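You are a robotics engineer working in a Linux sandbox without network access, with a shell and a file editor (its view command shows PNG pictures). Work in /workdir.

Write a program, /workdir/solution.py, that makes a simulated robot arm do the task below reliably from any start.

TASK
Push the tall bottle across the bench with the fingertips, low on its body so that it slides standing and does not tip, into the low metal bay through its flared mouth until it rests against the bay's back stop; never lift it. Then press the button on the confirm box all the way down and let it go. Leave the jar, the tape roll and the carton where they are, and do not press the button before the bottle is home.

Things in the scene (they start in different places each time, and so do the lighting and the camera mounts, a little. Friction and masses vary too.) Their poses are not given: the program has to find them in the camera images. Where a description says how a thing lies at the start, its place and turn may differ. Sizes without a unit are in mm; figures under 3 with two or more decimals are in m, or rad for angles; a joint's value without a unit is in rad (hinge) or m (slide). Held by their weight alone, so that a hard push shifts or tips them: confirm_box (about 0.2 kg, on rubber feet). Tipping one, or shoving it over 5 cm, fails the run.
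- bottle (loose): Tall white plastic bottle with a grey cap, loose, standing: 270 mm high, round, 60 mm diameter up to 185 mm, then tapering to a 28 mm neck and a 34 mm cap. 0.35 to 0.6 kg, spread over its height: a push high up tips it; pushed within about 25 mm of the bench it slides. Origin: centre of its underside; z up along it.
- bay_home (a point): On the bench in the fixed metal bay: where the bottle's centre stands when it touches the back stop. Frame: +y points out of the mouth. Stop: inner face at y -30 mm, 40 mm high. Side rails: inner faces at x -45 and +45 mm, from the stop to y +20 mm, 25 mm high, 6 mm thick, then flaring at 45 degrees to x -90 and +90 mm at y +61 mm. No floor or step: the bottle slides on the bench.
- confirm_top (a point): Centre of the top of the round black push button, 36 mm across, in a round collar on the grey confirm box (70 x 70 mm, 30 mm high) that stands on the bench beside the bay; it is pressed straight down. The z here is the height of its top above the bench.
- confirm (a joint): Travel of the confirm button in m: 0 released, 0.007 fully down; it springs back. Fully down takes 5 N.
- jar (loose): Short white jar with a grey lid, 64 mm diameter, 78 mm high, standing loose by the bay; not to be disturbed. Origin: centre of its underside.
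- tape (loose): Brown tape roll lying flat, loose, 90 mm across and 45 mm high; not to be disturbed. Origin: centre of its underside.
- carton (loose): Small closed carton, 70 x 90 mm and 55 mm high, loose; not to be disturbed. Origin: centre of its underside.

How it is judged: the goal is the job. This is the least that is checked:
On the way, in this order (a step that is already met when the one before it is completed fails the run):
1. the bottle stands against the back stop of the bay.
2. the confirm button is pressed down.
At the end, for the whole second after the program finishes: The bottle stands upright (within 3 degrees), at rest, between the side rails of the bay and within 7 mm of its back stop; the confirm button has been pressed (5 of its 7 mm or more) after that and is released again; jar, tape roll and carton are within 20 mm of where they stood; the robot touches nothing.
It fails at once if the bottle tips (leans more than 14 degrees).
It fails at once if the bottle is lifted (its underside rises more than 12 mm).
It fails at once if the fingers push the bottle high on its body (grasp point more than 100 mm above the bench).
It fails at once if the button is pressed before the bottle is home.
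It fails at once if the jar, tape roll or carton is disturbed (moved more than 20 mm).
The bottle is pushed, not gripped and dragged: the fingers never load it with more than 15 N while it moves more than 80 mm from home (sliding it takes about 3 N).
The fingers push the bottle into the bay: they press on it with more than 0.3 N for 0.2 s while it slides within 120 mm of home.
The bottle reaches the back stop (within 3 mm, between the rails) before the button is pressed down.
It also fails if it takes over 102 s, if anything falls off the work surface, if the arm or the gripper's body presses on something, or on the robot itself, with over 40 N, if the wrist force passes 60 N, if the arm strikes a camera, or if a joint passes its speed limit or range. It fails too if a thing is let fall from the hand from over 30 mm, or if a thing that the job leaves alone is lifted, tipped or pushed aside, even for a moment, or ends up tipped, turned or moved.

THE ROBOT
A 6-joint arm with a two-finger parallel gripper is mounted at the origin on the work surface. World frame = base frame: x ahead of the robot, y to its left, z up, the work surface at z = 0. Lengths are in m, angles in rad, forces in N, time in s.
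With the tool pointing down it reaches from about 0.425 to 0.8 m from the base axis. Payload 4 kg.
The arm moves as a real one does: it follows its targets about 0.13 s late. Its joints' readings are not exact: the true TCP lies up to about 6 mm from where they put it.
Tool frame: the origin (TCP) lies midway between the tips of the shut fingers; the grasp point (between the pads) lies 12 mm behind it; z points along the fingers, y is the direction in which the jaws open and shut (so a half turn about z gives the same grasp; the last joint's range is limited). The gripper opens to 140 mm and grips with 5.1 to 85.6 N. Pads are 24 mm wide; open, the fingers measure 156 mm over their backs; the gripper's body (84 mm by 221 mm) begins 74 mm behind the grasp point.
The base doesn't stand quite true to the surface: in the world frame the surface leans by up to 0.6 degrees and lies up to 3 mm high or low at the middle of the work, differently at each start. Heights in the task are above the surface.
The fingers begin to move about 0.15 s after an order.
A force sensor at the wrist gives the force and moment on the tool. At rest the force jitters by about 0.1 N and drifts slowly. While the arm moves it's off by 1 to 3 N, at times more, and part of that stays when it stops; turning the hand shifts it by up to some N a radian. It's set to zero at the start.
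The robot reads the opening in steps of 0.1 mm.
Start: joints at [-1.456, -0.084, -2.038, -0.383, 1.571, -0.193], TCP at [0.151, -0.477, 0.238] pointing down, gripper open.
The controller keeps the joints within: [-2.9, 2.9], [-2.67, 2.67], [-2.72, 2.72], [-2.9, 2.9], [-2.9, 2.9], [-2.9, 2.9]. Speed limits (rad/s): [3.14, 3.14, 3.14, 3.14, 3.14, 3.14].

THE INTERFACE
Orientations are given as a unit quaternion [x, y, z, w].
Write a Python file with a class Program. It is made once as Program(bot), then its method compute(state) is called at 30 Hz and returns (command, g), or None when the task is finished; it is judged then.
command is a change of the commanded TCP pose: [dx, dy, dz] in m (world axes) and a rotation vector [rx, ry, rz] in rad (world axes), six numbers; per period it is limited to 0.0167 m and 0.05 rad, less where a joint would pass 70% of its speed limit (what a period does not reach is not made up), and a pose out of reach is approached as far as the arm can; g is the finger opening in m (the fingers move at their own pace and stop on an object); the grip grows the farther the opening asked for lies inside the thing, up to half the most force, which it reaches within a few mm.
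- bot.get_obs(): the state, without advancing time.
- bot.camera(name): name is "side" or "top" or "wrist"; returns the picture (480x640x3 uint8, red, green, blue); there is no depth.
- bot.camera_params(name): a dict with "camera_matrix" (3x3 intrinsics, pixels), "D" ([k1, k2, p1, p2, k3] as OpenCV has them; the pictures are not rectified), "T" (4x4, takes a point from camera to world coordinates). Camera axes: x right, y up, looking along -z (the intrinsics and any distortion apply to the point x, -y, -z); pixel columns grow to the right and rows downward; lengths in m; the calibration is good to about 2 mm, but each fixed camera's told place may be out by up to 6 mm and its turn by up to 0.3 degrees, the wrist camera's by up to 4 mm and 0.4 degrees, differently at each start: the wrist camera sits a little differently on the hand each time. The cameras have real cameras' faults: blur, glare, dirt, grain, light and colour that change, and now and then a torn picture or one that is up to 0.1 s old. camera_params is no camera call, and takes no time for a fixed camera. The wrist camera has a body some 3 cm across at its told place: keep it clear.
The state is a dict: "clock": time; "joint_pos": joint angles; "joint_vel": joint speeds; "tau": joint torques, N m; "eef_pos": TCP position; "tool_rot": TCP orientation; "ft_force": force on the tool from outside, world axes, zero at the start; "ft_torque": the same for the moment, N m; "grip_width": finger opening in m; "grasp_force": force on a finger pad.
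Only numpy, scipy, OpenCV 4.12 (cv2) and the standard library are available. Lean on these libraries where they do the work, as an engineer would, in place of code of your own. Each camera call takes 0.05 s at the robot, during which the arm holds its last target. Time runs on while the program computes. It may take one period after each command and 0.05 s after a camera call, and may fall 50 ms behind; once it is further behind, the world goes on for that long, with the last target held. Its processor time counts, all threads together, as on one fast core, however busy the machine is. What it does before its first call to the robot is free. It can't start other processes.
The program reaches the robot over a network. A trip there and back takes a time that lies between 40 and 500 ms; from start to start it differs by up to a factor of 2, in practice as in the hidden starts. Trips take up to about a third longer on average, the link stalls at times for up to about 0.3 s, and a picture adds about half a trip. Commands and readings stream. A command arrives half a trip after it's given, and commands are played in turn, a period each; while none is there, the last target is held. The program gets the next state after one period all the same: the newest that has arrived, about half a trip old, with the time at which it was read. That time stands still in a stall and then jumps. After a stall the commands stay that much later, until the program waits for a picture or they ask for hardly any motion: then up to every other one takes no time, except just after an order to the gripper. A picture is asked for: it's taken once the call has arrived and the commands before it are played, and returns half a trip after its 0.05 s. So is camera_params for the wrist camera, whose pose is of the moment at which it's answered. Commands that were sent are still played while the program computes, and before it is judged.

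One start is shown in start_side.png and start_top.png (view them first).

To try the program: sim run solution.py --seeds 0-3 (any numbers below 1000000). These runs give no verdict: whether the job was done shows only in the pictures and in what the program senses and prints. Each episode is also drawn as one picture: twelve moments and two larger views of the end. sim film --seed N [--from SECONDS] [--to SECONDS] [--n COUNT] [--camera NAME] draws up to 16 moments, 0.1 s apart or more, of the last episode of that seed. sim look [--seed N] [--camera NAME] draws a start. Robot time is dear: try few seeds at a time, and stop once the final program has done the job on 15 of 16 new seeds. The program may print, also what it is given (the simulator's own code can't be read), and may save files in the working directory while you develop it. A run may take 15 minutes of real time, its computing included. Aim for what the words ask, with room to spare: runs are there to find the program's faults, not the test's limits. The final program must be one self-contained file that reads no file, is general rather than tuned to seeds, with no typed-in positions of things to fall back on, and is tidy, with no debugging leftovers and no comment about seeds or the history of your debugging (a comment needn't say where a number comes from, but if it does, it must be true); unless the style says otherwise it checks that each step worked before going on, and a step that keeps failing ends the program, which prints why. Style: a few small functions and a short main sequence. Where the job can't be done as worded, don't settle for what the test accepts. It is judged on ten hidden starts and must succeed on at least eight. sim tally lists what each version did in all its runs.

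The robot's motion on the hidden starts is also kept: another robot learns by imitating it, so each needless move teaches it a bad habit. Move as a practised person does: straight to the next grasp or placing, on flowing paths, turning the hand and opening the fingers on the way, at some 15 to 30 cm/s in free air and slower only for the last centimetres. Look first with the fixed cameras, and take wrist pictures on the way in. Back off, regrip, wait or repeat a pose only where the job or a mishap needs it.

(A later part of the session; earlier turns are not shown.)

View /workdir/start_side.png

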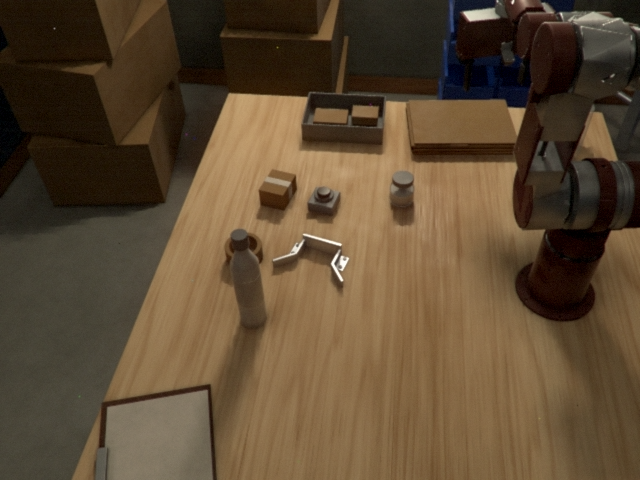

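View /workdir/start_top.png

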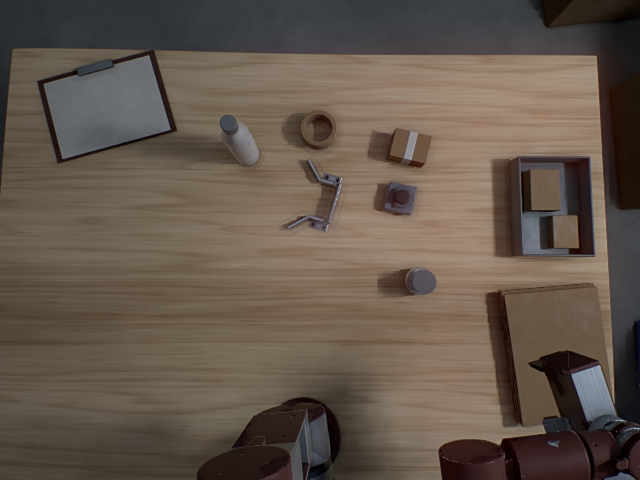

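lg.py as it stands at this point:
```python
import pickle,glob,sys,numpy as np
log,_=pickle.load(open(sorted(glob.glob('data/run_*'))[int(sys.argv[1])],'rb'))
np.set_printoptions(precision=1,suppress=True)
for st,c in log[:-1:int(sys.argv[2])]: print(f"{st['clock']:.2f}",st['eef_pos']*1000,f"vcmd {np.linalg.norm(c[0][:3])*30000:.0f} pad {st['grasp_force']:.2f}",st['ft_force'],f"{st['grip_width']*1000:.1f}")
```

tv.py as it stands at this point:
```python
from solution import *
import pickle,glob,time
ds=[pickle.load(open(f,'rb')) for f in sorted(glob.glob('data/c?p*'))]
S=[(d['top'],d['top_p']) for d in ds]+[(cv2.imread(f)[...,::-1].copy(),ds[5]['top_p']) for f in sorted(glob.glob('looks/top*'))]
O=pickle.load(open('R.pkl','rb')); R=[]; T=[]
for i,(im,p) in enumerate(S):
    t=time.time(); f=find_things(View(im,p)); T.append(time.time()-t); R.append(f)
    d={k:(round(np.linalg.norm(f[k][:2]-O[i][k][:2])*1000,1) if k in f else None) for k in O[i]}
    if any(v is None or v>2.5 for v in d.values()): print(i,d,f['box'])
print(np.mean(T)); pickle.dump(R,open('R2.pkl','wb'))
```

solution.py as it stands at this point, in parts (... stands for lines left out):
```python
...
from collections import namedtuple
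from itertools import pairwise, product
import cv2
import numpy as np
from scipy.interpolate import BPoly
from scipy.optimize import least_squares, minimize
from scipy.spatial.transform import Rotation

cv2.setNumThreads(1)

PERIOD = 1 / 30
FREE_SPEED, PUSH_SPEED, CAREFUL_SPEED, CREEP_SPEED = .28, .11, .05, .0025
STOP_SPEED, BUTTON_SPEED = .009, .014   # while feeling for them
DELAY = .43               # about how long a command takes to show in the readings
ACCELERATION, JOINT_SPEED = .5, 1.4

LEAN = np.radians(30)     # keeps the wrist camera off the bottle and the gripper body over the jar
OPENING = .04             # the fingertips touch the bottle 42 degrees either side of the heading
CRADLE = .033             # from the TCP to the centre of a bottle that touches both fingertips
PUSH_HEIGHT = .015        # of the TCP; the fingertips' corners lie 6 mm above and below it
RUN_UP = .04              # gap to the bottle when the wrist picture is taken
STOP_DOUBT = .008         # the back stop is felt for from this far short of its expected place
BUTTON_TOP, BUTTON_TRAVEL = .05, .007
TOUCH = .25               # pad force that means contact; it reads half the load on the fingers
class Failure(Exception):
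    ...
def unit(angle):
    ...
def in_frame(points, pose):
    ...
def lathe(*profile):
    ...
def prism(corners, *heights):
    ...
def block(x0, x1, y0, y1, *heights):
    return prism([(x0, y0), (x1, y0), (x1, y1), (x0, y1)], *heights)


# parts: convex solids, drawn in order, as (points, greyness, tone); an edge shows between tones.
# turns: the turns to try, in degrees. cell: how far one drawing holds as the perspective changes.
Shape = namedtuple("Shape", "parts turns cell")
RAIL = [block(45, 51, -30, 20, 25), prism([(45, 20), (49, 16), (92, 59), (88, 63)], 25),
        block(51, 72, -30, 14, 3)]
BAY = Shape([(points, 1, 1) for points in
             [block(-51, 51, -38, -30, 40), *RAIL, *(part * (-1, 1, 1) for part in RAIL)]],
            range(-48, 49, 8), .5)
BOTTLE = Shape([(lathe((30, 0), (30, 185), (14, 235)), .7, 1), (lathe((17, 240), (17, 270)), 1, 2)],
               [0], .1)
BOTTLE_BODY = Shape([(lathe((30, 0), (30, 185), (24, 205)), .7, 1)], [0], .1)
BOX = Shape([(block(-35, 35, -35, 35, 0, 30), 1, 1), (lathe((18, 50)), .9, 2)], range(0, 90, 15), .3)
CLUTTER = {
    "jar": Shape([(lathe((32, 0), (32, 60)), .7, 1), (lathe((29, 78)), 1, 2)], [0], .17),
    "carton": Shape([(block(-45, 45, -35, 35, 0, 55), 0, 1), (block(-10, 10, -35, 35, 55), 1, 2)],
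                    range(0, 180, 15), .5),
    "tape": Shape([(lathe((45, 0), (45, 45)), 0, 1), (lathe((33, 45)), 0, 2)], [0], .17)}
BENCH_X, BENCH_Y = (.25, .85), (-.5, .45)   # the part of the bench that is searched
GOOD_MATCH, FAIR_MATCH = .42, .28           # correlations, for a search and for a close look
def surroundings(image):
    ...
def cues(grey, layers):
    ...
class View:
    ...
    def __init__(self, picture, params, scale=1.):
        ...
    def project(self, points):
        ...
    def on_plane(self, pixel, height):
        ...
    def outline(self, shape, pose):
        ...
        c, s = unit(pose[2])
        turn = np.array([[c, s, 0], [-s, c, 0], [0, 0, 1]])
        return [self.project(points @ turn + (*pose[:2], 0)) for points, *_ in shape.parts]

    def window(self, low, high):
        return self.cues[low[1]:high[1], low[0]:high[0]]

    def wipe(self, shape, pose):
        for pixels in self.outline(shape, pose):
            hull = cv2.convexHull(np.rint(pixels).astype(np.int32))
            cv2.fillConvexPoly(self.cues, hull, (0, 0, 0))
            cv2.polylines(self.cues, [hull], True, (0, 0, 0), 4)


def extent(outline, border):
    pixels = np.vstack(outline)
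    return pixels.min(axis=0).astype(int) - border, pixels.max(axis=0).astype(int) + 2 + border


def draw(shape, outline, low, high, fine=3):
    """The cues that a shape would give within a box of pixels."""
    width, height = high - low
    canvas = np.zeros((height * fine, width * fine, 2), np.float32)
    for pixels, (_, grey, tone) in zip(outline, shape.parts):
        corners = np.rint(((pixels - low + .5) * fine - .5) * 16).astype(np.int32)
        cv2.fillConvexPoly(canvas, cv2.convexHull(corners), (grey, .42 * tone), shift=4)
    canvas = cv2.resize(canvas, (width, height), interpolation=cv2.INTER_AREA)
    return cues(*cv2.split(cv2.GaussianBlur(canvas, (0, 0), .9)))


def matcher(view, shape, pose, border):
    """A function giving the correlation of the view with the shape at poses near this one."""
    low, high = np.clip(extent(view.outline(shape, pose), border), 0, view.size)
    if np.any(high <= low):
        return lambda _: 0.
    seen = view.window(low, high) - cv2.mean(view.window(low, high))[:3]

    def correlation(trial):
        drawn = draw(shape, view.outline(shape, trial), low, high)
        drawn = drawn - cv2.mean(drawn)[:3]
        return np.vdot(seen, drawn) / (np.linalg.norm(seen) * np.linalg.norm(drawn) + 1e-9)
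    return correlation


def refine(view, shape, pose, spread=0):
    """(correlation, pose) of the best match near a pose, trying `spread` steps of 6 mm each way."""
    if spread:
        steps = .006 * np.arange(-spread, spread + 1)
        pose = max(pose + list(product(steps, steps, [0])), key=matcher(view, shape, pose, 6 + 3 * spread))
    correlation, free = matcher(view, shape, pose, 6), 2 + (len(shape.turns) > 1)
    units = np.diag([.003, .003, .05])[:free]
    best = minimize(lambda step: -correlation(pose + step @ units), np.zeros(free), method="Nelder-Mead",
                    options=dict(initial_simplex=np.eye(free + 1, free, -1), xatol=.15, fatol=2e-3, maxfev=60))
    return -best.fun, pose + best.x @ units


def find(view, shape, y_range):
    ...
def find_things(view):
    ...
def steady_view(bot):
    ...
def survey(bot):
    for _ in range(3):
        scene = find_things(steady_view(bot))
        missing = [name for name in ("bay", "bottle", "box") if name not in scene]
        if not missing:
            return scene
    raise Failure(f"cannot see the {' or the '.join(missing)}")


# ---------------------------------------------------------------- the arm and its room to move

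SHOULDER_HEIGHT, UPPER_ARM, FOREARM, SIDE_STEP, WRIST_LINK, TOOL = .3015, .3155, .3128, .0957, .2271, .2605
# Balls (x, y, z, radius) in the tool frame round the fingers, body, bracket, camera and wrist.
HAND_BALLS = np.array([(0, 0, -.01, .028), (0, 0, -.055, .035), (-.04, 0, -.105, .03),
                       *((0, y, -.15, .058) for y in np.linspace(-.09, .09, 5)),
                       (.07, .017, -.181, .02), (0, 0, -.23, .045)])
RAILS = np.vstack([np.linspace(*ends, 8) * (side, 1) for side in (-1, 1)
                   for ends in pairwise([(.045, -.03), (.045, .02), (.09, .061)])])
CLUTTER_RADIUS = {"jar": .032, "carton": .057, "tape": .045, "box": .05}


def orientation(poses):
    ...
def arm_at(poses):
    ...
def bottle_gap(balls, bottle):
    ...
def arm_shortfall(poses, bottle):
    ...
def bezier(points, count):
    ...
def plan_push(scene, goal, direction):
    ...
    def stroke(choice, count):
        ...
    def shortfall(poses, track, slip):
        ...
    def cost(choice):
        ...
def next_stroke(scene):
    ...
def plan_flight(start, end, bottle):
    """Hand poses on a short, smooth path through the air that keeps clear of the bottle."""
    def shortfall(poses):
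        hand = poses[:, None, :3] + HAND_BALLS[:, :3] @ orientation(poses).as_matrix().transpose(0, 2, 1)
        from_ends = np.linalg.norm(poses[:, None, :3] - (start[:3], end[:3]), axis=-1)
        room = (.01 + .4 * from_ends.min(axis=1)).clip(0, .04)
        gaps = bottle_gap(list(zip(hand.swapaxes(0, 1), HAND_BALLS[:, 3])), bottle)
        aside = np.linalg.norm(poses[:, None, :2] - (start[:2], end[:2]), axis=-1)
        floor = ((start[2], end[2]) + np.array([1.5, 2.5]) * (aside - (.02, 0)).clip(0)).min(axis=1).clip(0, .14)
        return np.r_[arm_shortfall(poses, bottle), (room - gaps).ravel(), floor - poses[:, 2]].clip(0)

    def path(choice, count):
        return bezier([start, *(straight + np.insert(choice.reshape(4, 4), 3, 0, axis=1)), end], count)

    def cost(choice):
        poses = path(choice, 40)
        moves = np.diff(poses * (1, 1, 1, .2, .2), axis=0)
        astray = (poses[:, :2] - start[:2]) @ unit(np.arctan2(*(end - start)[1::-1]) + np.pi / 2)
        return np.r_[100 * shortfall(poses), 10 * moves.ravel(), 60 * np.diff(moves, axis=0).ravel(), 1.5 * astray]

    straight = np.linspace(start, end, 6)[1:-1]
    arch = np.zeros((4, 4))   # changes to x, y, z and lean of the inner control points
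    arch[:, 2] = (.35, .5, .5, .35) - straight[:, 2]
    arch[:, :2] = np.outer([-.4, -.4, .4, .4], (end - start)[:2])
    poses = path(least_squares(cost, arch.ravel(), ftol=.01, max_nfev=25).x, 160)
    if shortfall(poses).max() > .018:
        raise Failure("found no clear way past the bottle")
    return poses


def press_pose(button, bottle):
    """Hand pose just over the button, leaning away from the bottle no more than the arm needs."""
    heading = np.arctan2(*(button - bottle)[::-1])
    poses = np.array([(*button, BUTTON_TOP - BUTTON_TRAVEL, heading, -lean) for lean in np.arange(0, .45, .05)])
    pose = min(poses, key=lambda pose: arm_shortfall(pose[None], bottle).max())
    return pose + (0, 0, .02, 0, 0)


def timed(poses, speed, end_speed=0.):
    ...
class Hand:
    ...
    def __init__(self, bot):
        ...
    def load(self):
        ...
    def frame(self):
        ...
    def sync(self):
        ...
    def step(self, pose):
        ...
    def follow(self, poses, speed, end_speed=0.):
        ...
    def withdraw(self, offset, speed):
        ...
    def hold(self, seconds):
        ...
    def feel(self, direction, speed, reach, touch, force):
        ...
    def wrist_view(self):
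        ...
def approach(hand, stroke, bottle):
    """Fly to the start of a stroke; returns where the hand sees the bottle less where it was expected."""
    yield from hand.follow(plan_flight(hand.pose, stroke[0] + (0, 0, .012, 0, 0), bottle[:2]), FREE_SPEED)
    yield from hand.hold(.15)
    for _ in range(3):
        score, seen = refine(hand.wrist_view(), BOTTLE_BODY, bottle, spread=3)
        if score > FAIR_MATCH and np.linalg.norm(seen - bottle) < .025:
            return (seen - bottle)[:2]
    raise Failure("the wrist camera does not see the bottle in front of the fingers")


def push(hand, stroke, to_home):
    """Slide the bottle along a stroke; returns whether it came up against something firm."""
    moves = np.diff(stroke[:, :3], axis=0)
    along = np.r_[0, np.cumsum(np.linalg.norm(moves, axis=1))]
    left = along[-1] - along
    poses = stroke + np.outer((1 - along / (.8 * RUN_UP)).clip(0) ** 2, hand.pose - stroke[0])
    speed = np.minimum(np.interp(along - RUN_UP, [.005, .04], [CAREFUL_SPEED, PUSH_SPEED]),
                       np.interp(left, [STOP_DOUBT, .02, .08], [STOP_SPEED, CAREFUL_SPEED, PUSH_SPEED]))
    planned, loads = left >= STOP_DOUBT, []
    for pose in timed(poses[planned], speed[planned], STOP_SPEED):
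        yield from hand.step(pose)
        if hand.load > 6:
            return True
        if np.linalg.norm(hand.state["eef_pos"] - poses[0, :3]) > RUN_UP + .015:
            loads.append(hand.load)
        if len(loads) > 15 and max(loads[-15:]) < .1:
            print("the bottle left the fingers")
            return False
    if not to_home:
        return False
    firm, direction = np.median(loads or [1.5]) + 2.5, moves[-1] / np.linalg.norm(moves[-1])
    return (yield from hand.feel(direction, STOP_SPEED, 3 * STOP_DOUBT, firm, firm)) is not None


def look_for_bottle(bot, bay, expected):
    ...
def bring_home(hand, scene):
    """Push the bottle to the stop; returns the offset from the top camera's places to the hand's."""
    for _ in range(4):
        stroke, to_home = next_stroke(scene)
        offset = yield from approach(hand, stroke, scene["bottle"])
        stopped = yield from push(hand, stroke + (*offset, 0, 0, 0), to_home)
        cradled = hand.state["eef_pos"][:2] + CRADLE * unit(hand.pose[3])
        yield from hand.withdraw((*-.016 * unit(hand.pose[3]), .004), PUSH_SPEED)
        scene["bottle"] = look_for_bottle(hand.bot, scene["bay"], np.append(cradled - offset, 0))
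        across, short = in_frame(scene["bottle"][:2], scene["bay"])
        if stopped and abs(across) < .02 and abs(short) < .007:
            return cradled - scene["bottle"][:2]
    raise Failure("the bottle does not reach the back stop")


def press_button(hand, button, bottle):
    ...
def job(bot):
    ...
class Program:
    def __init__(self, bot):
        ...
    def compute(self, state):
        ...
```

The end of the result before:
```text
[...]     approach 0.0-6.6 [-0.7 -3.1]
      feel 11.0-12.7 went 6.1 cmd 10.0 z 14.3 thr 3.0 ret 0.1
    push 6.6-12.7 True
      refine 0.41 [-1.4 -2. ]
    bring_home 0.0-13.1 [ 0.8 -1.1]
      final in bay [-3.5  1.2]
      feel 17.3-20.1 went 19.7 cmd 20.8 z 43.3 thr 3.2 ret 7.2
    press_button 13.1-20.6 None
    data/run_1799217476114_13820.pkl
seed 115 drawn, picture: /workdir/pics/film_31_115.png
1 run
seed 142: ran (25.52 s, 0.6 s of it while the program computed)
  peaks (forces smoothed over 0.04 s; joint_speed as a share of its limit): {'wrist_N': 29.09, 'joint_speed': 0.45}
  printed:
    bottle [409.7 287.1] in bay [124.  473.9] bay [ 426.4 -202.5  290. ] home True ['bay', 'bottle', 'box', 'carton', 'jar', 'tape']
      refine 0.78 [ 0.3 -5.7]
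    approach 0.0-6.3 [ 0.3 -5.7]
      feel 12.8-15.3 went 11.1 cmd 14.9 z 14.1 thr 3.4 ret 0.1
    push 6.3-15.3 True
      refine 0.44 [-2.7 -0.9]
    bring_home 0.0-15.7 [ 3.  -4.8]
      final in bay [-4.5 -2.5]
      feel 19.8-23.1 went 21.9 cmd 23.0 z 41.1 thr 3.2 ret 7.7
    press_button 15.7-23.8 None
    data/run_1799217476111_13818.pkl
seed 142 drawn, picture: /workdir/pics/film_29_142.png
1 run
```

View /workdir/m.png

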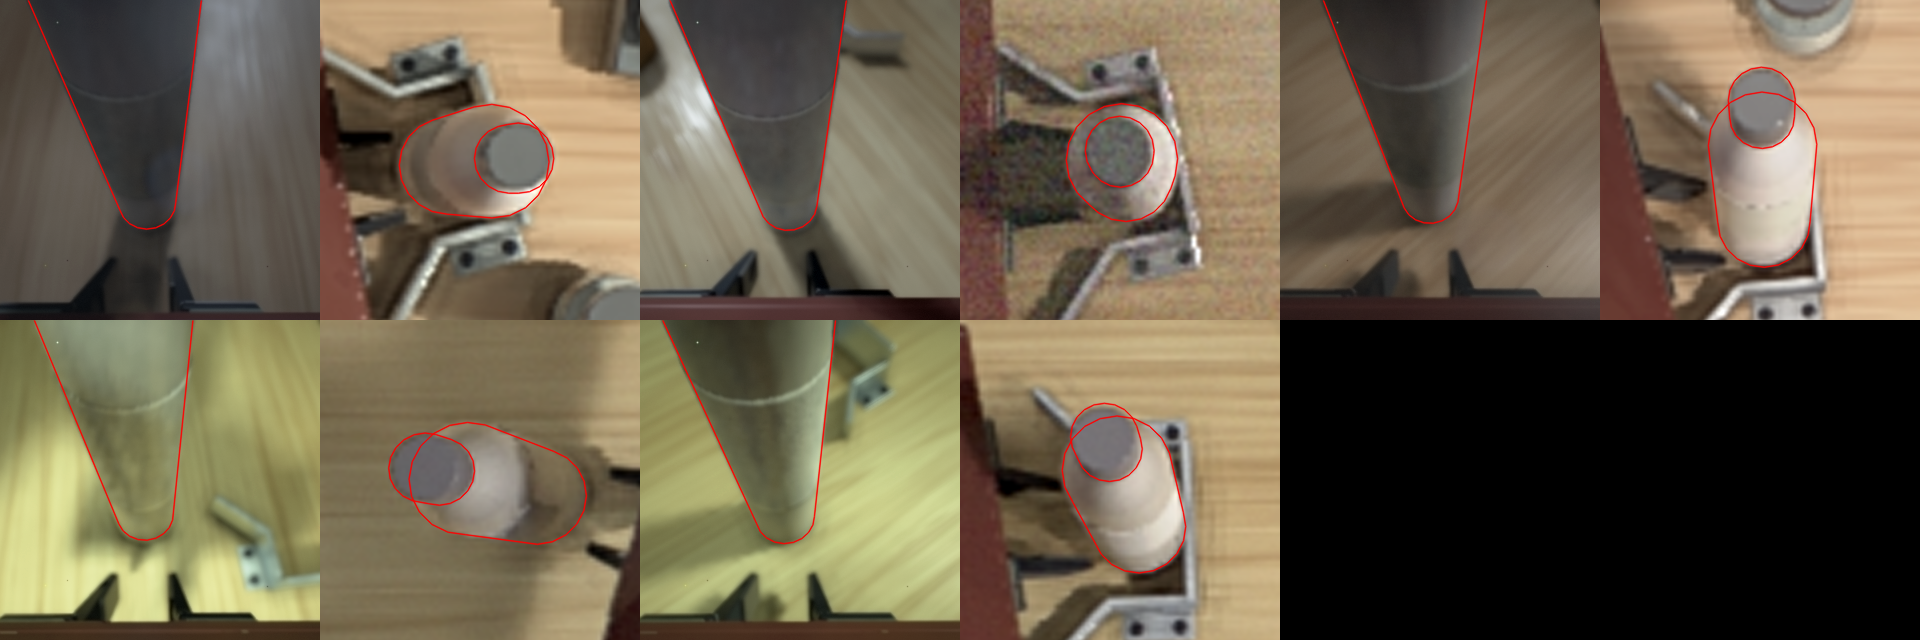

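```bash
cd /workdir; cat > fo.py <<'E'
import pickle,glob,sys,numpy as np
from solution import *
for f in sorted(glob.glob('data/run_*'))[-int(sys.argv[1]):]:
    log,pics=pickle.load(open(f,'rb')); t=np.array([l[0]['clock'] for l in log]); F=np.array([np.linalg.norm(l[0]['ft_force']) for l in log]); pad=np.array([l[0]['grasp_force'] for l in log]); P=np.array([l[0]['eef_pos'] for l in log])
    low=P[:,2]<.03; btn=(P[:,2]<.06)&(P[:,2]>.03)&(t>t[-1]-5); free=pad<.05; sl=low&(pad>.2)
    q=np.array([l[0]['joint_pos'] for l in log])
    print(f[-9:],f'stop {F[low].max():.0f}N button {F[btn].max():.0f}N free {F[free].max():.1f}N slide pad med {np.median(pad[sl]):.2f} p90 {np.percentile(pad[sl],85):.2f} z {P[sl,2].min()*1000:.1f}-{P[sl,2].max()*1000:.1f} q3 {q[:,2].min():.2f} q6 {q[:,5].max():.2f}')
E
python3 fo.py 6; cat > tw.py <<'E'
import pickle,glob,numpy as np
from solution import *
c,im,p,st=pickle.load(open('data/ex1.pkl','rb'))[1][0]
def fr(st):
    T=np.eye(4); T[:3,:3]=Rotation.from_quat(st['tool_rot']).as_matrix(); T[:3,3]=st['eef_pos']; return T
M=np.linalg.inv(fr(st))@p['T']; np.set_printoptions(precision=1,suppress=True)
for f in sorted(glob.glob('data/run_*')):
  for a in pickle.load(open(f,'rb'))[1]:
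    if a[0]!='wrist': continue
    T=fr(a[3]); h=T[:2,0]/np.linalg.norm(T[:2,0]); b=np.r_[T[:2,3]+.073*h,0]; o=''
    for sc in (1/3,1/4):
      v=View(a[1],{**p,'T':T@M},sc)
      for g in (.7,.3,0):
        sh=Shape([(BOTTLE_BODY.parts[0][0],g,1)],[0],.1); s,q=refine(v,sh,b,3); s2=refine(v,sh,b+np.r_[h[1],-h[0],0]*.09,3)[0]; o+=f'{s:.2f}/{s2:.2f} {(q-b)[:2]*1000} | '
    print(o)
E
python3 tw.py
```

```text
11978.pkl stop 13N button 18N free 7.0N slide pad med 0.75 p90 1.07 z 13.9-15.0 q3 -2.08 q6 1.86
11977.pkl stop 27N button 15N free 4.8N slide pad med 0.78 p90 1.65 z 14.1-18.3 q3 -2.33 q6 2.42
13818.pkl stop 28N button 18N free 6.8N slide pad med 0.89 p90 1.48 z 13.9-15.5 q3 -2.53 q6 2.36
13820.pkl stop 19N button 16N free 5.8N slide pad med 0.48 p90 0.72 z 14.2-17.2 q3 -2.41 q6 2.50
13823.pkl stop 13N button 12N free 5.1N slide pad med 0.76 p90 0.94 z 11.9-14.7 q3 -2.55 q6 1.48
13819.pkl stop 12N button 15N free 5.9N slide pad med 0.99 p90 1.60 z 14.0-16.3 q3 -2.53 q6 1.66
0.42/0.20 [-5.3  1.8] | 0.52/0.27 [-5.1  1.6] | 0.51/0.28 [-5.1  1.6] | 0.49/0.25 [-4.6  0.4] | 0.56/0.28 [-4.5  0.6] | 0.50/0.29 [-4.4  0.5] | 
0.44/0.15 [ 4.9 -7. ] | 0.49/0.15 [ 5.  -6.9] | 0.42/0.37 [ 5. -7.] | 0.52/0.19 [ 4.4 -8.9] | 0.54/0.18 [ 4.5 -9.8] | 0.43/0.38 [ 4.6 -9.5] | 
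0.77/0.44 [-0.9 -1.3] | 0.74/0.14 [-0.9 -1.3] | 0.46/0.26 [-0.9 -1.3] | 0.82/0.21 [-0.8 -1.4] | 0.74/0.22 [-0.7 -1.1] | 0.44/0.26 [-0.7 -1.1] | 
0.53/0.10 [-1.6  1.2] | 0.57/0.21 [-1.6  1.2] | 0.45/0.31 [-1.6  1.2] | 0.58/0.09 [-1.7  0.9] | 0.57/0.20 [-1.6  0.8] | 0.41/0.30 [-1.6  0.8] | 
0.65/0.66 [ 3.1 -7.6] | 0.65/0.08 [ 3.3 -7.5] | 0.45/0.23 [ 3.2 -7.4] | 0.67/0.64 [ 4.1 -8.3] | 0.63/0.09 [ 4.5 -8.3] | 0.42/0.23 [ 4.9 -8.3] | 
0.49/0.05 [-0.6 11. ] | 0.49/0.05 [-0.7 10.9] | 0.35/0.04 [-0.4 10.1] | 0.48/0.03 [-0.4 12.9] | 0.47/0.03 [-0.4 12.7] | 0.34/0.03 [-0.5 11.8] | 
0.33/0.15 [ 3.6 -1. ] | 0.41/0.12 [ 3.4 -1.1] | 0.38/0.09 [ 3.9 -1.1] | 0.34/0.25 [ 4.1 -1.6] | 0.41/0.22 [ 3.9 -1.3] | 0.38/0.09 [ 4.  -1.3] |
```

```bash
cd /workdir; python3 lg.py -2 8 | sed -n '15,52p' | cut -c1-60; echo; python3 lg.py -4 3 | awk '$1>12 && $1<16.5'
```

```text
5.39 [295.4 272.5 228.8] vcmd 202 pad 0.00 [-0.3  0.9  2.5] 
5.66 [309.9 284.1 180.1] vcmd 195 pad 0.00 [-1.1  0.5  0.9] 
5.92 [321.7 282.  127.8] vcmd 124 pad 0.00 [-1.2 -0.1  0.9] 
6.20 [328.1 270.   75.9] vcmd 0 pad 0.00 [-1.  -0.4  0.3] 40
6.92 [326.6 252.5  33.6] vcmd 25 pad 0.00 [-0.2  0.1 -0.1] 4
7.17 [326.5 251.8  32.9] vcmd 50 pad 0.00 [-0.5  0.3  0.9] 4
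7.40 [328.9 247.9  29.2] vcmd 50 pad 0.00 [-0.3 -0.3 -0.1] 4
7.72 [336.4 238.9  21.5] vcmd 50 pad 0.00 [ 0.2 -0.2 -0.5] 4
7.94 [343.3 231.5  16.8] vcmd 50 pad 0.00 [-0.3  0.1  0.1] 4
8.25 [354.1 221.   14.2] vcmd 71 pad 0.00 [0.2 0.  0.7] 40.1
8.47 [362.8 214.3  14.3] vcmd 110 pad 0.45 [-1.4 -0.2 -0.4] 
8.78 [379.2 203.   14.2] vcmd 110 pad 0.56 [-1.   0.9  0.6] 
9.04 [401.7 188.1  14.1] vcmd 110 pad 0.62 [-0.9  0.7  0.4] 
9.32 [427.2 171.8  14. ] vcmd 110 pad 0.66 [-1.7  0.1  0.8] 
9.57 [451.3 156.8  14.1] vcmd 110 pad 0.60 [-2.1  0.1 -1.3] 
9.85 [476.9 140.8  14.1] vcmd 110 pad 0.65 [-0.9 -0.2  0.6] 
10.09 [499.2 126.7  13.5] vcmd 110 pad 0.83 [-1.6  1.1  1.9]
10.38 [524.7 110.7  13.6] vcmd 110 pad 0.80 [-0.2  0.2 -0.1]
10.65 [549.7  93.8  13.6] vcmd 110 pad 0.82 [-0.8  0.4  1.1]
10.90 [571.7  77.6  13.4] vcmd 110 pad 0.88 [-1.2  0.7  2.4]
11.18 [594.7  58.5  13. ] vcmd 87 pad 0.93 [-1.3  0.6  1.5] 
11.44 [615.2  38.3  12.6] vcmd 66 pad 0.92 [-0.2 -0.3  1.6] 
11.72 [630.8  18.9  12.3] vcmd 49 pad 0.92 [-0.   0.1  2.1] 
11.96 [639.7   4.6  12. ] vcmd 17 pad 0.94 [-0.5  0.2  1.1] 
12.23 [646.4  -8.7  12.2] vcmd 3 pad 0.69 [-0.1 -1.3 -0.7] 4
12.51 [649.9 -15.3  13.4] vcmd 9 pad 0.49 [ 0.4 -1.2 -1.7] 4
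12.76 [650.7 -16.8  13.9] vcmd 9 pad 0.50 [-0.1 -0.7 -1.2] 4
13.03 [651.8 -19.2  14.7] vcmd 9 pad 0.50 [ 0.6 -1.3 -1.3] 4
13.31 [652.4 -21.6  14.6] vcmd 9 pad 0.68 [-0.1 -0.8  0.2] 4
13.56 [653.1 -21.9  14.3] vcmd 3 pad 3.31 [-2.8  4.6  3.7] 4
13.80 [654.  -22.1  14.3] vcmd 79 pad 4.93 [-4.4  8.4  4.8] 
14.68 [648.6  -8.4  17.5] vcmd 42 pad 0.00 [ 0.6 -1.6  0. ] 
14.94 [648.6  -8.   17.5] vcmd 172 pad 0.00 [ 0.7 -1.7 -0.3]
15.22 [645.4   1.   23.4] vcmd 277 pad 0.00 [ 1.1 -2.9 -1.2]
15.47 [638.1  25.5  49.7] vcmd 277 pad 0.00 [ 1.5 -2.2 -3.6]
15.77 [627.5  53.  122.8] vcmd 277 pad 0.00 [ 0.4 -0.   1.5]
16.03 [621.4  51.  193.4] vcmd 277 pad 0.00 [-1.5 -0.5 -0.7]
16.30 [619.3  27.9 263.7] vcmd 250 pad 0.00 [ 1.9 -0.6 -0.5]

12.03 [410.9 -79.   15.5] vcmd 76 pad 0.89 [ 0.9  1.  -3.8] 40.1
12.15 [411.1 -92.7  15.3] vcmd 67 pad 0.97 [ 0.2  1.4 -2.5] 40.1
12.25 [ 411.7 -103.4   15.2] vcmd 62 pad 0.90 [ 0.7  1.1 -2.4] 40.1
12.34 [ 412.3 -112.4   15.2] vcmd 55 pad 0.89 [ 0.2  2.  -3.3] 40.1
12.44 [ 413.  -121.5   15.1] vcmd 46 pad 0.87 [ 0.8 -0.1 -3. ] 40.1
12.54 [ 413.8 -129.6   15.1] vcmd 33 pad 0.86 [ 1.7  0.4 -2.9] 40.1
12.64 [ 414.5 -137.    15.1] vcmd 26 pad 0.86 [ 0.6  0.3 -1.8] 40.1
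12.74 [ 415.3 -143.7   15.1] vcmd 17 pad 0.86 [ 0.6  0.4 -3. ] 40.1
12.78 [ 415.5 -145.8   15.1] vcmd 17 pad 0.86 [ 0.8  1.2 -3. ] 40.1
12.78 [ 415.5 -145.8   15.1] vcmd 3 pad 0.86 [ 0.8  1.2 -3. ] 40.1
13.03 [ 417.2 -159.3   15. ] vcmd 3 pad 0.86 [ 0.2  1.4 -3.3] 40.1
13.13 [ 417.5 -162.5   14.9] vcmd 3 pad 0.99 [ 0.1  1.3 -2.2] 40.1
13.25 [ 417.6 -164.2   14.8] vcmd 3 pad 1.18 [-0.3  1.6 -1.2] 40.1
13.35 [ 417.8 -165.7   14.8] vcmd 9 pad 1.11 [-0.5  1.6 -1.6] 40.1
13.42 [ 418.  -166.7   14.7] vcmd 9 pad 1.16 [ 0.4  1.6 -0.8] 40.1
13.53 [ 418.1 -167.8   14.6] vcmd 9 pad 1.26 [-0.1  2.3 -0.5] 40.1
13.63 [ 418.1 -168.1   14.6] vcmd 9 pad 1.28 [ 0.1  2.2 -0.2] 40.1
13.75 [ 418.1 -168.3   14.5] vcmd 5 pad 1.31 [ 0.1  2.4 -0.3] 40.1
13.85 [ 418.2 -168.6   14.5] vcmd 3 pad 1.35 [ 0.2  2.3 -0.1] 40.1
13.93 [ 418.2 -169.    14.5] vcmd 3 pad 1.39 [-0.1  3.   0.4] 40.1
14.04 [ 418.3 -169.9   14.4] vcmd 9 pad 1.40 [-0.2  2.6  0.7] 40.1
14.12 [ 418.5 -170.7   14.4] vcmd 9 pad 1.41 [-0.   2.6  0.6] 40.1
14.22 [ 418.5 -171.5   14.4] vcmd 7 pad 1.43 [0.5 2.6 0.6] 40.1
14.33 [ 418.7 -172.3   14.4] vcmd 7 pad 1.45 [0.1 2.6 0.6] 40.1
14.42 [ 418.7 -172.7   14.4] vcmd 3 pad 1.47 [-0.   3.   0.6] 40.1
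14.55 [ 418.9 -173.4   14.4] vcmd 9 pad 1.49 [0.1 2.7 0.6] 40.1
14.65 [ 419.  -174.2   14.3] vcmd 9 pad 1.48 [0.1 2.5 0.7] 40.1
14.75 [ 419.1 -175.1   14.3] vcmd 9 pad 1.48 [0.1 2.2 0.6] 40.1
14.82 [ 419.2 -175.7   14.3] vcmd 4 pad 1.49 [0.2 2.9 0.7] 40.1
14.95 [ 419.4 -176.6   14.3] vcmd 9 pad 1.49 [0.1 2.3 0.7] 40.1
15.04 [ 419.5 -177.1   14.3] vcmd 6 pad 1.51 [-0.1  3.2  1. ] 40.1
15.14 [ 419.6 -178.    14.3] vcmd 9 pad 1.49 [-0.1  3.   0.7] 40.1
15.25 [ 419.8 -178.4   14.2] vcmd 3 pad 3.19 [-1.9  6.3  2.6] 40.1
15.32 [ 419.9 -178.5   14.1] vcmd 35 pad 4.40 [-3.4  8.6  4.7] 40.1
15.43 [ 420.  -178.7   14. ] vcmd 78 pad 6.46 [-5.4 12.6  7.6] 40.1
15.55 [ 420.1 -178.8   14. ] vcmd 64 pad 8.46 [-7.7 16.6 10.4] 40.1
15.64 [ 420.2 -178.9   13.9] vcmd 17 pad 10.49 [-9.9 19.8 13.3] 40.1
16.38 [ 416.4 -163.3   17.4] vcmd 49 pad 0.00 [ 0.4 -0.4 -1.5] 40.1
```

```bash
cd /workdir; python3 - <<'E'
s=open('solution.py').read()
def rep(a,b):
    global s
    assert s.count(a)==1,a
    s=s.replace(a,b)
rep("(24, 205)), .7, 1)], [0], .1)","(24, 205)), .35, 1)], [0], .1)   # as the wrist sees it")
rep("= .009, .014 ","= .008, .013 ")
rep("DELAY = .43               # about how long","DELAY = .5                # about how long")
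rep("return pose + (0, 0, .02, 0, 0)","return pose + (0, 0, BUTTON_TRAVEL + .01, 0, 0)")
rep('''    for _ in range(4):
        stroke, to_home''','''    lift = 0
    for _ in range(4):
        stroke, to_home''')
rep("stroke + (*offset, 0, 0, 0), to_home)","stroke + (*offset, lift, 0, 0), to_home)")
rep('''            return cradled - scene["bottle"][:2]
''','''            return cradled - scene["bottle"][:2]
        if stopped and short > .03:
            lift = .004   # stopped in the open: the fingertips may have caught the bench
''')
rep('''        if len(loads) > 15 and max(loads[-15:]) < .1:
            print("the bottle left the fingers")
''','''        if len(loads) > 15 and max(loads[-15:]) < .1:   # the bottle has left the fingers
''')
open('solution.py','w').write(s)
E
python3 dbg.py; for k in 20 150; do cat dbg_run.py > inj$k.py; cat >> inj$k.py <<E
_push=push; N=[0]
def push(hand,stroke,to_home):
    N[0]+=1
    if N[0]>1: return (yield from _push(hand,stroke,to_home))
    keep=np.linalg.norm(stroke[:,:2]-stroke[-1,:2],axis=1)>$k/1000-.012
    yield from _push(hand,stroke[keep],False); yield from hand.hold(.4)
    return $k<50
E
done; sim run inj20.py --seeds 119 > o1 & sim run inj150.py --seeds 122 > o2 & sim run dbg_run.py --seeds 103 > o3 & sim run dbg_run.py --seeds 100 > o4; wait; cat o1 o2 o3 o4; python3 fo.py 4
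```

```text
seed 119: ran (14.4 s, 0.57 s of it while the program computed)
  peaks (forces smoothed over 0.04 s; joint_speed as a share of its limit): {'wrist_N': 3.02, 'joint_speed': 0.39}
  printed:
    bottle [450.  197.9] in bay [-189.9  252. ] bay [ 576.4  -91.2 -233.5] home True ['bay', 'bottle', 'box', 'carton', 'jar', 'tape']
      refine 0.54 [-2.4 -7.5]
    approach 0.0-6.2 [-2.4 -7.5]
    push 6.2-11.5 False
      refine 0.34 [-0.3 -3.5]
    bottle [578.2 -77.5] in bay [-1.4 13.7] bay [ 576.4  -91.2 -233.5] home True ['bay', 'bottle', 'box', 'carton', 'jar', 'tape']
    stopped: found no clear way past the bottle
    data/run_1799217603130_17592.pkl
seed 119 drawn, picture: /workdir/pics/film_34_119.png
1 run
seed 122: ran (17.82 s, 0.87 s of it while the program computed)
  peaks (forces smoothed over 0.04 s; joint_speed as a share of its limit): {'wrist_N': 3.85, 'joint_speed': 0.32}
  printed:
    bottle [666.8 253.7] in bay [ 82.6 427. ] bay [ 504.9 -150.  -190.4] home True ['bay', 'bottle', 'box', 'carton', 'jar', 'tape']
      refine 0.58 [3.3 1.4]
    approach 0.0-6.9 [3.3 1.4]
    push 6.9-11.7 False
      refine 0.68 [ 0.4 -1.3]
    bottle [555.4  -7.3] in bay [ 22.6 149.7] bay [ 504.9 -150.  -190.4] home True ['bay', 'bottle', 'box', 'carton', 'jar', 'tape']
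      refine 0.25 [ 2.7 -0.3]
      refine 0.26 [1.8 0.1]
      refine 0.26 [ 1.7 -0.2]
    stopped: the wrist camera does not see the bottle in front of the fingers
    data/run_1799217602877_17585.pkl
seed 122 drawn, picture: /workdir/pics/film_32_122.png
1 run
seed 103: ran (24.29 s, 0.51 s of it while the program computed)
  peaks (forces smoothed over 0.04 s; joint_speed as a share of its limit): {'wrist_N': 26.12, 'joint_speed': 0.45}
  printed:
    bottle [439.4 231.7] in bay [ 78.8 339.9] bay [ 441.8 -117.2  234.5] home True ['bay', 'bottle', 'box', 'carton', 'jar', 'tape']
      refine 0.70 [-4.  -7.4]
    approach 0.0-6.3 [-4.  -7.4]
      feel 11.8-14.2 went 13.9 cmd 17.7 z 13.9 thr 3.1 ret 0.1
    push 6.3-14.2 True
      refine 0.33 [-1.3  1.3]
    bring_home 0.0-14.6 [-2.7 -8.7]
      final in bay [-2.2 -1.7]
      feel 18.9-21.8 went 20.1 cmd 21.2 z 39.9 thr 3.2 ret 7.5
    press_button 14.6-22.5 None
    data/run_1799217602857_17594.pkl
seed 103 drawn, picture: /workdir/pics/film_35_103.png
1 run
seed 100: ran (20.94 s, 0.52 s of it while the program computed)
  peaks (forces smoothed over 0.04 s; joint_speed as a share of its limit): {'wrist_N': 18.66, 'joint_speed': 0.31}
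  printed:
    bottle [585.8  62.6] in bay [ 97.3 175.6] bay [ 440.8  -76.4 -300.5] home True ['bay', 'bottle', 'box', 'carton', 'jar', 'tape']
      refine 0.30 [-0.4  6.9]
    approach 0.0-5.9 [-0.4  6.9]
      feel 9.7-11.9 went 12.1 cmd 16.0 z 14.5 thr 3.4 ret 0.0
    push 5.9-11.9 True
      refine 0.46 [2.4 2. ]
    bring_home 0.0-12.4 [-2.8  4.8]
      final in bay [-0.7  0.8]
      feel 16.3-18.7 went 17.3 cmd 18.2 z 42.7 thr 3.2 ret 7.7
    press_button 12.4-19.3 None
    data/run_1799217603141_17587.pkl
seed 100 drawn, picture: /workdir/pics/film_33_100.png
1 run
17594.pkl stop 27N button 15N free 7.8N slide pad med 0.66 p90 1.30 z 13.6-15.7 q3 -2.53 q6 2.33
17585.pkl stop 4N button 3N free 4.8N slide pad med 0.81 p90 1.43 z 14.8-16.5 q3 -2.18 q6 2.26
17592.pkl stop 5N button 2N free 4.0N slide pad med 0.76 p90 0.96 z 13.4-14.4 q3 -2.32 q6 1.60
17587.pkl stop 13N button 20N free 5.1N slide pad med 0.98 p90 2.28 z 14.3-16.5 q3 -2.22 q6 2.51
```

```bash
cd /workdir; python3 - <<'E'
import pickle,glob,cv2,numpy as np
A=[]
for f in sorted(glob.glob('data/run_*'))[-4:]:
    log,pics=pickle.load(open(f,'rb'))
    for a,b in zip(pics,pics[1:]):
        if a[0]=='wrist':
            im=a[1][...,::-1].copy()
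            for o in b[1]: cv2.polylines(im,[cv2.convexHull(np.int32(((o+.5)*3-.5)*16))],True,(0,0,255),1,cv2.LINE_AA,4)
            A.append(im[:320,110:530])
A+=[A[0]*0]*(-len(A)%4)
cv2.imwrite('m.png',np.vstack([np.hstack(A[k:k+4]) for k in range(0,len(A),4)]))
import solution as S
from solution import *
sc=dict(bay=np.array([.5764,-.0912,-.2335]),bottle=np.array([.5782,-.0775,0]))
st,_=next_stroke(sc); h=st[0,3]; print(np.degrees(h))
for back in (.045,.049,.055):
  try:
    fl=plan_flight(np.r_[sc['bottle'][:2]-back*unit(h),.018,h,LEAN],st[0]+(0,0,.012,0,0),sc['bottle'][:2]); print(fl[::20].round(3))
  except Failure as e: print(e)
E
```

View /workdir/m.png

```text
-103.37856451777908
[[ 5.890e-01 -3.400e-02  1.800e-02 -1.804e+00  5.240e-01]
 [ 6.020e-01  2.100e-02  7.300e-02 -1.804e+00  5.510e-01]
 [ 6.020e-01  2.300e-02  9.900e-02 -1.804e+00  5.580e-01]
 [ 6.000e-01  1.500e-02  1.020e-01 -1.804e+00  5.560e-01]
 [ 6.000e-01  1.300e-02  9.100e-02 -1.804e+00  5.510e-01]
 [ 6.000e-01  1.400e-02  7.400e-02 -1.804e+00  5.450e-01]
 [ 5.990e-01  1.100e-02  5.800e-02 -1.804e+00  5.390e-01]
 [ 5.970e-01  1.000e-03  4.300e-02 -1.804e+00  5.310e-01]]
[[ 0.59  -0.03   0.018 -1.804  0.524]
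 [ 0.602  0.021  0.068 -1.804  0.514]
 [ 0.604  0.03   0.118 -1.804  0.494]
 [ 0.603  0.027  0.149 -1.804  0.48 ]
 [ 0.602  0.023  0.153 -1.804  0.477]
 [ 0.602  0.021  0.136 -1.804  0.485]
 [ 0.601  0.017  0.105 -1.804  0.499]
 [ 0.599  0.008  0.068 -1.804  0.513]]
[[ 0.591 -0.024  0.018 -1.804  0.524]
 [ 0.599  0.011  0.043 -1.804  0.517]
 [ 0.602  0.021  0.066 -1.804  0.501]
 [ 0.601  0.02   0.078 -1.804  0.488]
 [ 0.601  0.018  0.078 -1.804  0.485]
 [ 0.6    0.015  0.07  -1.804  0.491]
 [ 0.599  0.01   0.057 -1.804  0.503]
 [ 0.597  0.002  0.042 -1.804  0.515]]
```

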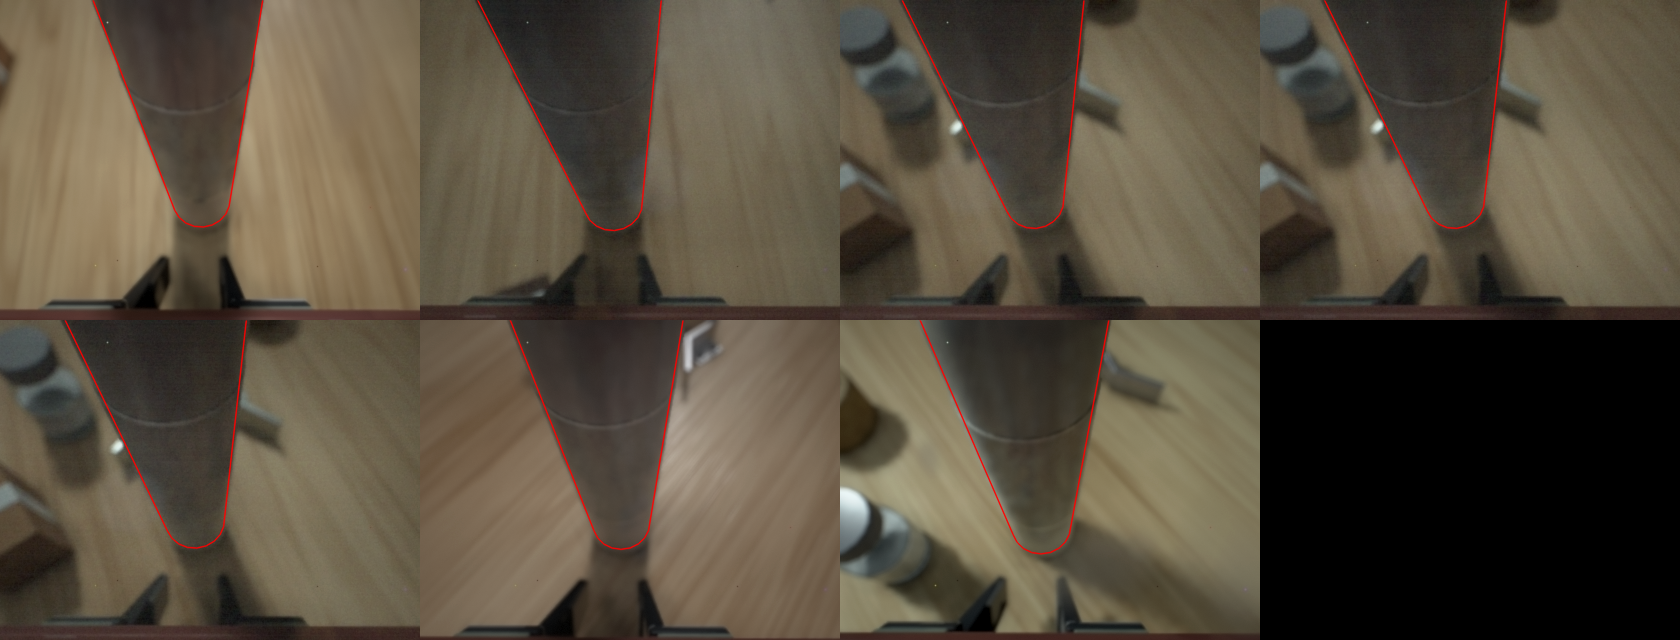

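```bash
cd /workdir; python3 - <<'E'
s=open('solution.py').read()
def rep(a,b):
    global s
    assert s.count(a)==1,a
    s=s.replace(a,b)
old=s[s.index("def matcher("):s.index("def refine(")]
rep(old,'''def matcher(view, shape, pose, border):
    """A function that correlates the shape, at poses near this one, with the pixels around it."""
    outline = view.outline(shape, pose)
    low, high = np.clip(extent(outline, border), 0, view.size)
    near = cover(outline, low, np.maximum(high - low, 1), border)
    if np.any(high <= low) or not near.any():
        return lambda _: 0.

    def normalised(image):
        values = image[near] - image[near].mean(axis=0)
        return values / (np.linalg.norm(values) + 1e-9)

    seen = normalised(view.window(low, high))
    return lambda trial: np.vdot(seen, normalised(draw(shape, view.outline(shape, trial), low, high)))


''')
old=s[s.index("    def wipe("):s.index("def extent(")]
rep(old,'''    def wipe(self, shape, pose):
        self.cues[cover(self.outline(shape, pose), 0, self.size, 2)] = 0


def cover(outline, low, size, border):
    """Mask of the pixels within `border` of a shape, in a box that starts at `low`."""
    mask = np.zeros(size[::-1], np.uint8)
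    for pixels in outline:
        hull = cv2.convexHull(np.rint(pixels - low).astype(np.int32))
        cv2.polylines(cv2.fillConvexPoly(mask, hull, 1), [hull], True, 1, 2 * border)
    return mask > 0


''')
rep("matcher(view, shape, pose, 6), 2","matcher(view, shape, pose, 5), 2")
rep('''HAND_BALLS = np.array([(0, 0, -.01, .028), (0, 0, -.055, .035), (-.04, 0, -.105, .03),
''','''HAND_BALLS = np.array([*((0, y, z, .015) for y in (-.023, 0, .023) for z in (-.01, -.035)),
                       (0, 0, -.07, .04), (-.04, 0, -.105, .03),
''')
rep('''    poses = path(least_squares(cost, arch.ravel(), ftol''','''    direct = shortfall(path(0 * arch, 40)).max() < .02
    poses = path(least_squares(cost, arch.ravel() * (not direct), ftol''')
rep('''    for _ in range(3):
        score, seen''','''    for _ in range(2):
        score, seen''')
rep('''    raise Failure("the wrist camera does not see the bottle in front of the fingers")
''','''    print("the wrist picture is unclear; going by the top camera and by touch")
    return np.zeros(2)
''')
open('solution.py','w').write(s)
E
sed -i 's/for sc in (1\/3,1\/4)/for sc in (1\/3,)/; s/(.7,.3,0)/(.7,.35,.15)/' tw.py; cp R2.pkl R.pkl
cat > th.py <<'E'
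import pickle,glob
from solution import *
np.set_printoptions(precision=1,suppress=True)
for f in sorted(glob.glob('data/run_*')):
    log,pics=pickle.load(open(f,'rb')); a=[p for p in pics if p[0]=='top']; st=a[-1][3]; v=View(a[-1][1],a[-1][2]); h=Rotation.from_quat(st['tool_rot']).as_matrix()[:2,0]; h/=np.linalg.norm(h)
    b=np.r_[st['eef_pos'][:2]+.045*h,0]; s,p=refine(v,BOTTLE,b,2); sc=find_things(View(a[0][1],a[0][2]))
    print(f'{s:.2f} empty bay {refine(View(a[0][1],a[0][2]),BOTTLE,sc["bay"]*(1,1,0),2)[0]:.2f}',in_frame(p[:2],sc['bay'])*1000, len(a))
E
cat > ts.py <<'E'
import solution as S,pickle,glob,cv2,numpy as np
ds=[pickle.load(open(f,'rb')) for f in sorted(glob.glob('data/c?p*'))]
I=[(d['top'],d['top_p']) for d in ds]+[(cv2.imread(f)[...,::-1].copy(),ds[5]['top_p']) for f in sorted(glob.glob('looks/top*'))]
SH=dict(bay=S.BAY,bottle=S.BOTTLE,box=S.BOX,**S.CLUTTER); A=[]
for im,p in I:
    v=S.View(im,p); f=S.find_things(v); v2=S.View(im,p)
    A.append([(S.refine(v2,SH[k],f[k])[0],S.find(v,SH[k],(f['bay'][1],.45) if k=='bottle' else (-.5,.45 if k=='bay' else f['bay'][1]+.24))[0]) for k in SH])
A=np.array(A)
for j,k in enumerate(SH): print(k,np.sort(A[:,j,0])[:4].round(2),np.sort(A[:,j,1])[-4:].round(2),np.sort(A[:,j,0]-A[:,j,1])[:4].round(2))
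E
export OPENBLAS_NUM_THREADS=1; (python3 tw.py >o1 & python3 tv.py > o2 & python3 th.py > o3 & python3 ts.py >o4; wait); cat o1 o2 o3 o4
```

```text
0.51/0.37 [-5.3  1.9] | 0.60/0.28 [-5.2  1.8] | 0.63/0.30 [-5.1  1.6] | 
0.57/0.16 [ 4.8 -6.1] | 0.60/0.19 [ 4.9 -6.9] | 0.59/0.35 [ 4.9 -7. ] | 
0.71/0.50 [-0.9 -1.3] | 0.70/0.13 [-0.9 -1.3] | 0.64/0.10 [-0.9 -1.3] | 
0.65/0.17 [-1.5  1.2] | 0.71/0.27 [-1.6  1.2] | 0.70/0.34 [-1.6  1.2] | 
0.62/0.11 [ 3.3 -7.6] | 0.61/0.16 [ 3.2 -7.4] | 0.56/0.24 [ 3.3 -7.5] | 
0.52/0.11 [-0.3 10.7] | 0.53/0.12 [-0.6 10.8] | 0.49/0.11 [-0.7 10.9] | 
0.43/0.24 [ 3.6 -1.3] | 0.48/0.06 [ 3.4 -1.1] | 0.48/0.11 [ 3.5 -1.2] | 
0.63/0.56 [-5.  -2.9] | 0.70/0.71 [-5.1 -3.1] | 0.71/0.79 [-5.  -3.1] | 
0.64/0.19 [3.4 2.6] | 0.67/0.15 [3.4 2.4] | 0.65/0.07 [3.3 2.4] | 
0.49/0.37 [2.5 0.6] | 0.55/0.42 [2.3 0.1] | 0.56/0.31 [2.2 0.4] | 
0.47/0.35 [1.8 0.7] | 0.53/0.29 [1.5 0.3] | 0.54/0.31 [1.6 0.3] | 
0.47/0.35 [1.8 0.7] | 0.53/0.28 [1.6 0. ] | 0.54/0.31 [1.6 0.3] | 
0.47/0.27 [-3.6 -3.5] | 0.58/0.39 [-3.6 -3.6] | 0.63/0.46 [-3.6 -3.4] | 
0.49/0.26 [-0.1  8.6] | 0.55/0.38 [-0.8  7.9] | 0.57/0.42 [-1.4  7.1] | 
0.5487044300351824
0.57 empty bay 0.18 [ 1.2 -1. ] 3
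0.60 empty bay 0.27 [ 2.3 -1.4] 3
0.57 empty bay 0.08 [-4.3 -2.9] 3
0.50 empty bay 0.31 [-3.5  0.8] 3
0.61 empty bay 0.20 [-0.4 -1.2] 3
0.51 empty bay 0.21 [4.8 0.2] 4
0.44 empty bay 0.10 [-2.6 -2.5] 3
0.70 empty bay 0.19 [ 22.6 149.4] 3
0.43 empty bay 0.20 [-1.6 14. ] 3
0.58 empty bay 0.17 [-0.9  1. ] 3
bay [0.62 0.68 0.69 0.7 ] [0.36 0.37 0.37 0.39] [0.27 0.34 0.34 0.36]
bottle [0.56 0.58 0.59 0.61] [0.39 0.4  0.41 0.42] [0.18 0.28 0.28 0.31]
box [0.49 0.51 0.64 0.65] [0.45 0.47 0.47 0.51] [0.23 0.23 0.23 0.24]
jar [0.7  0.71 0.73 0.74] [0.48 0.48 0.49 0.5 ] [0.29 0.33 0.34 0.35]
carton [0.6  0.62 0.64 0.64] [0.42 0.42 0.44 0.47] [0.21 0.23 0.28 0.29]
tape [0.48 0.5  0.5  0.5 ] [0.44 0.45 0.48 0.48] [0.1  0.1  0.11 0.11]
```

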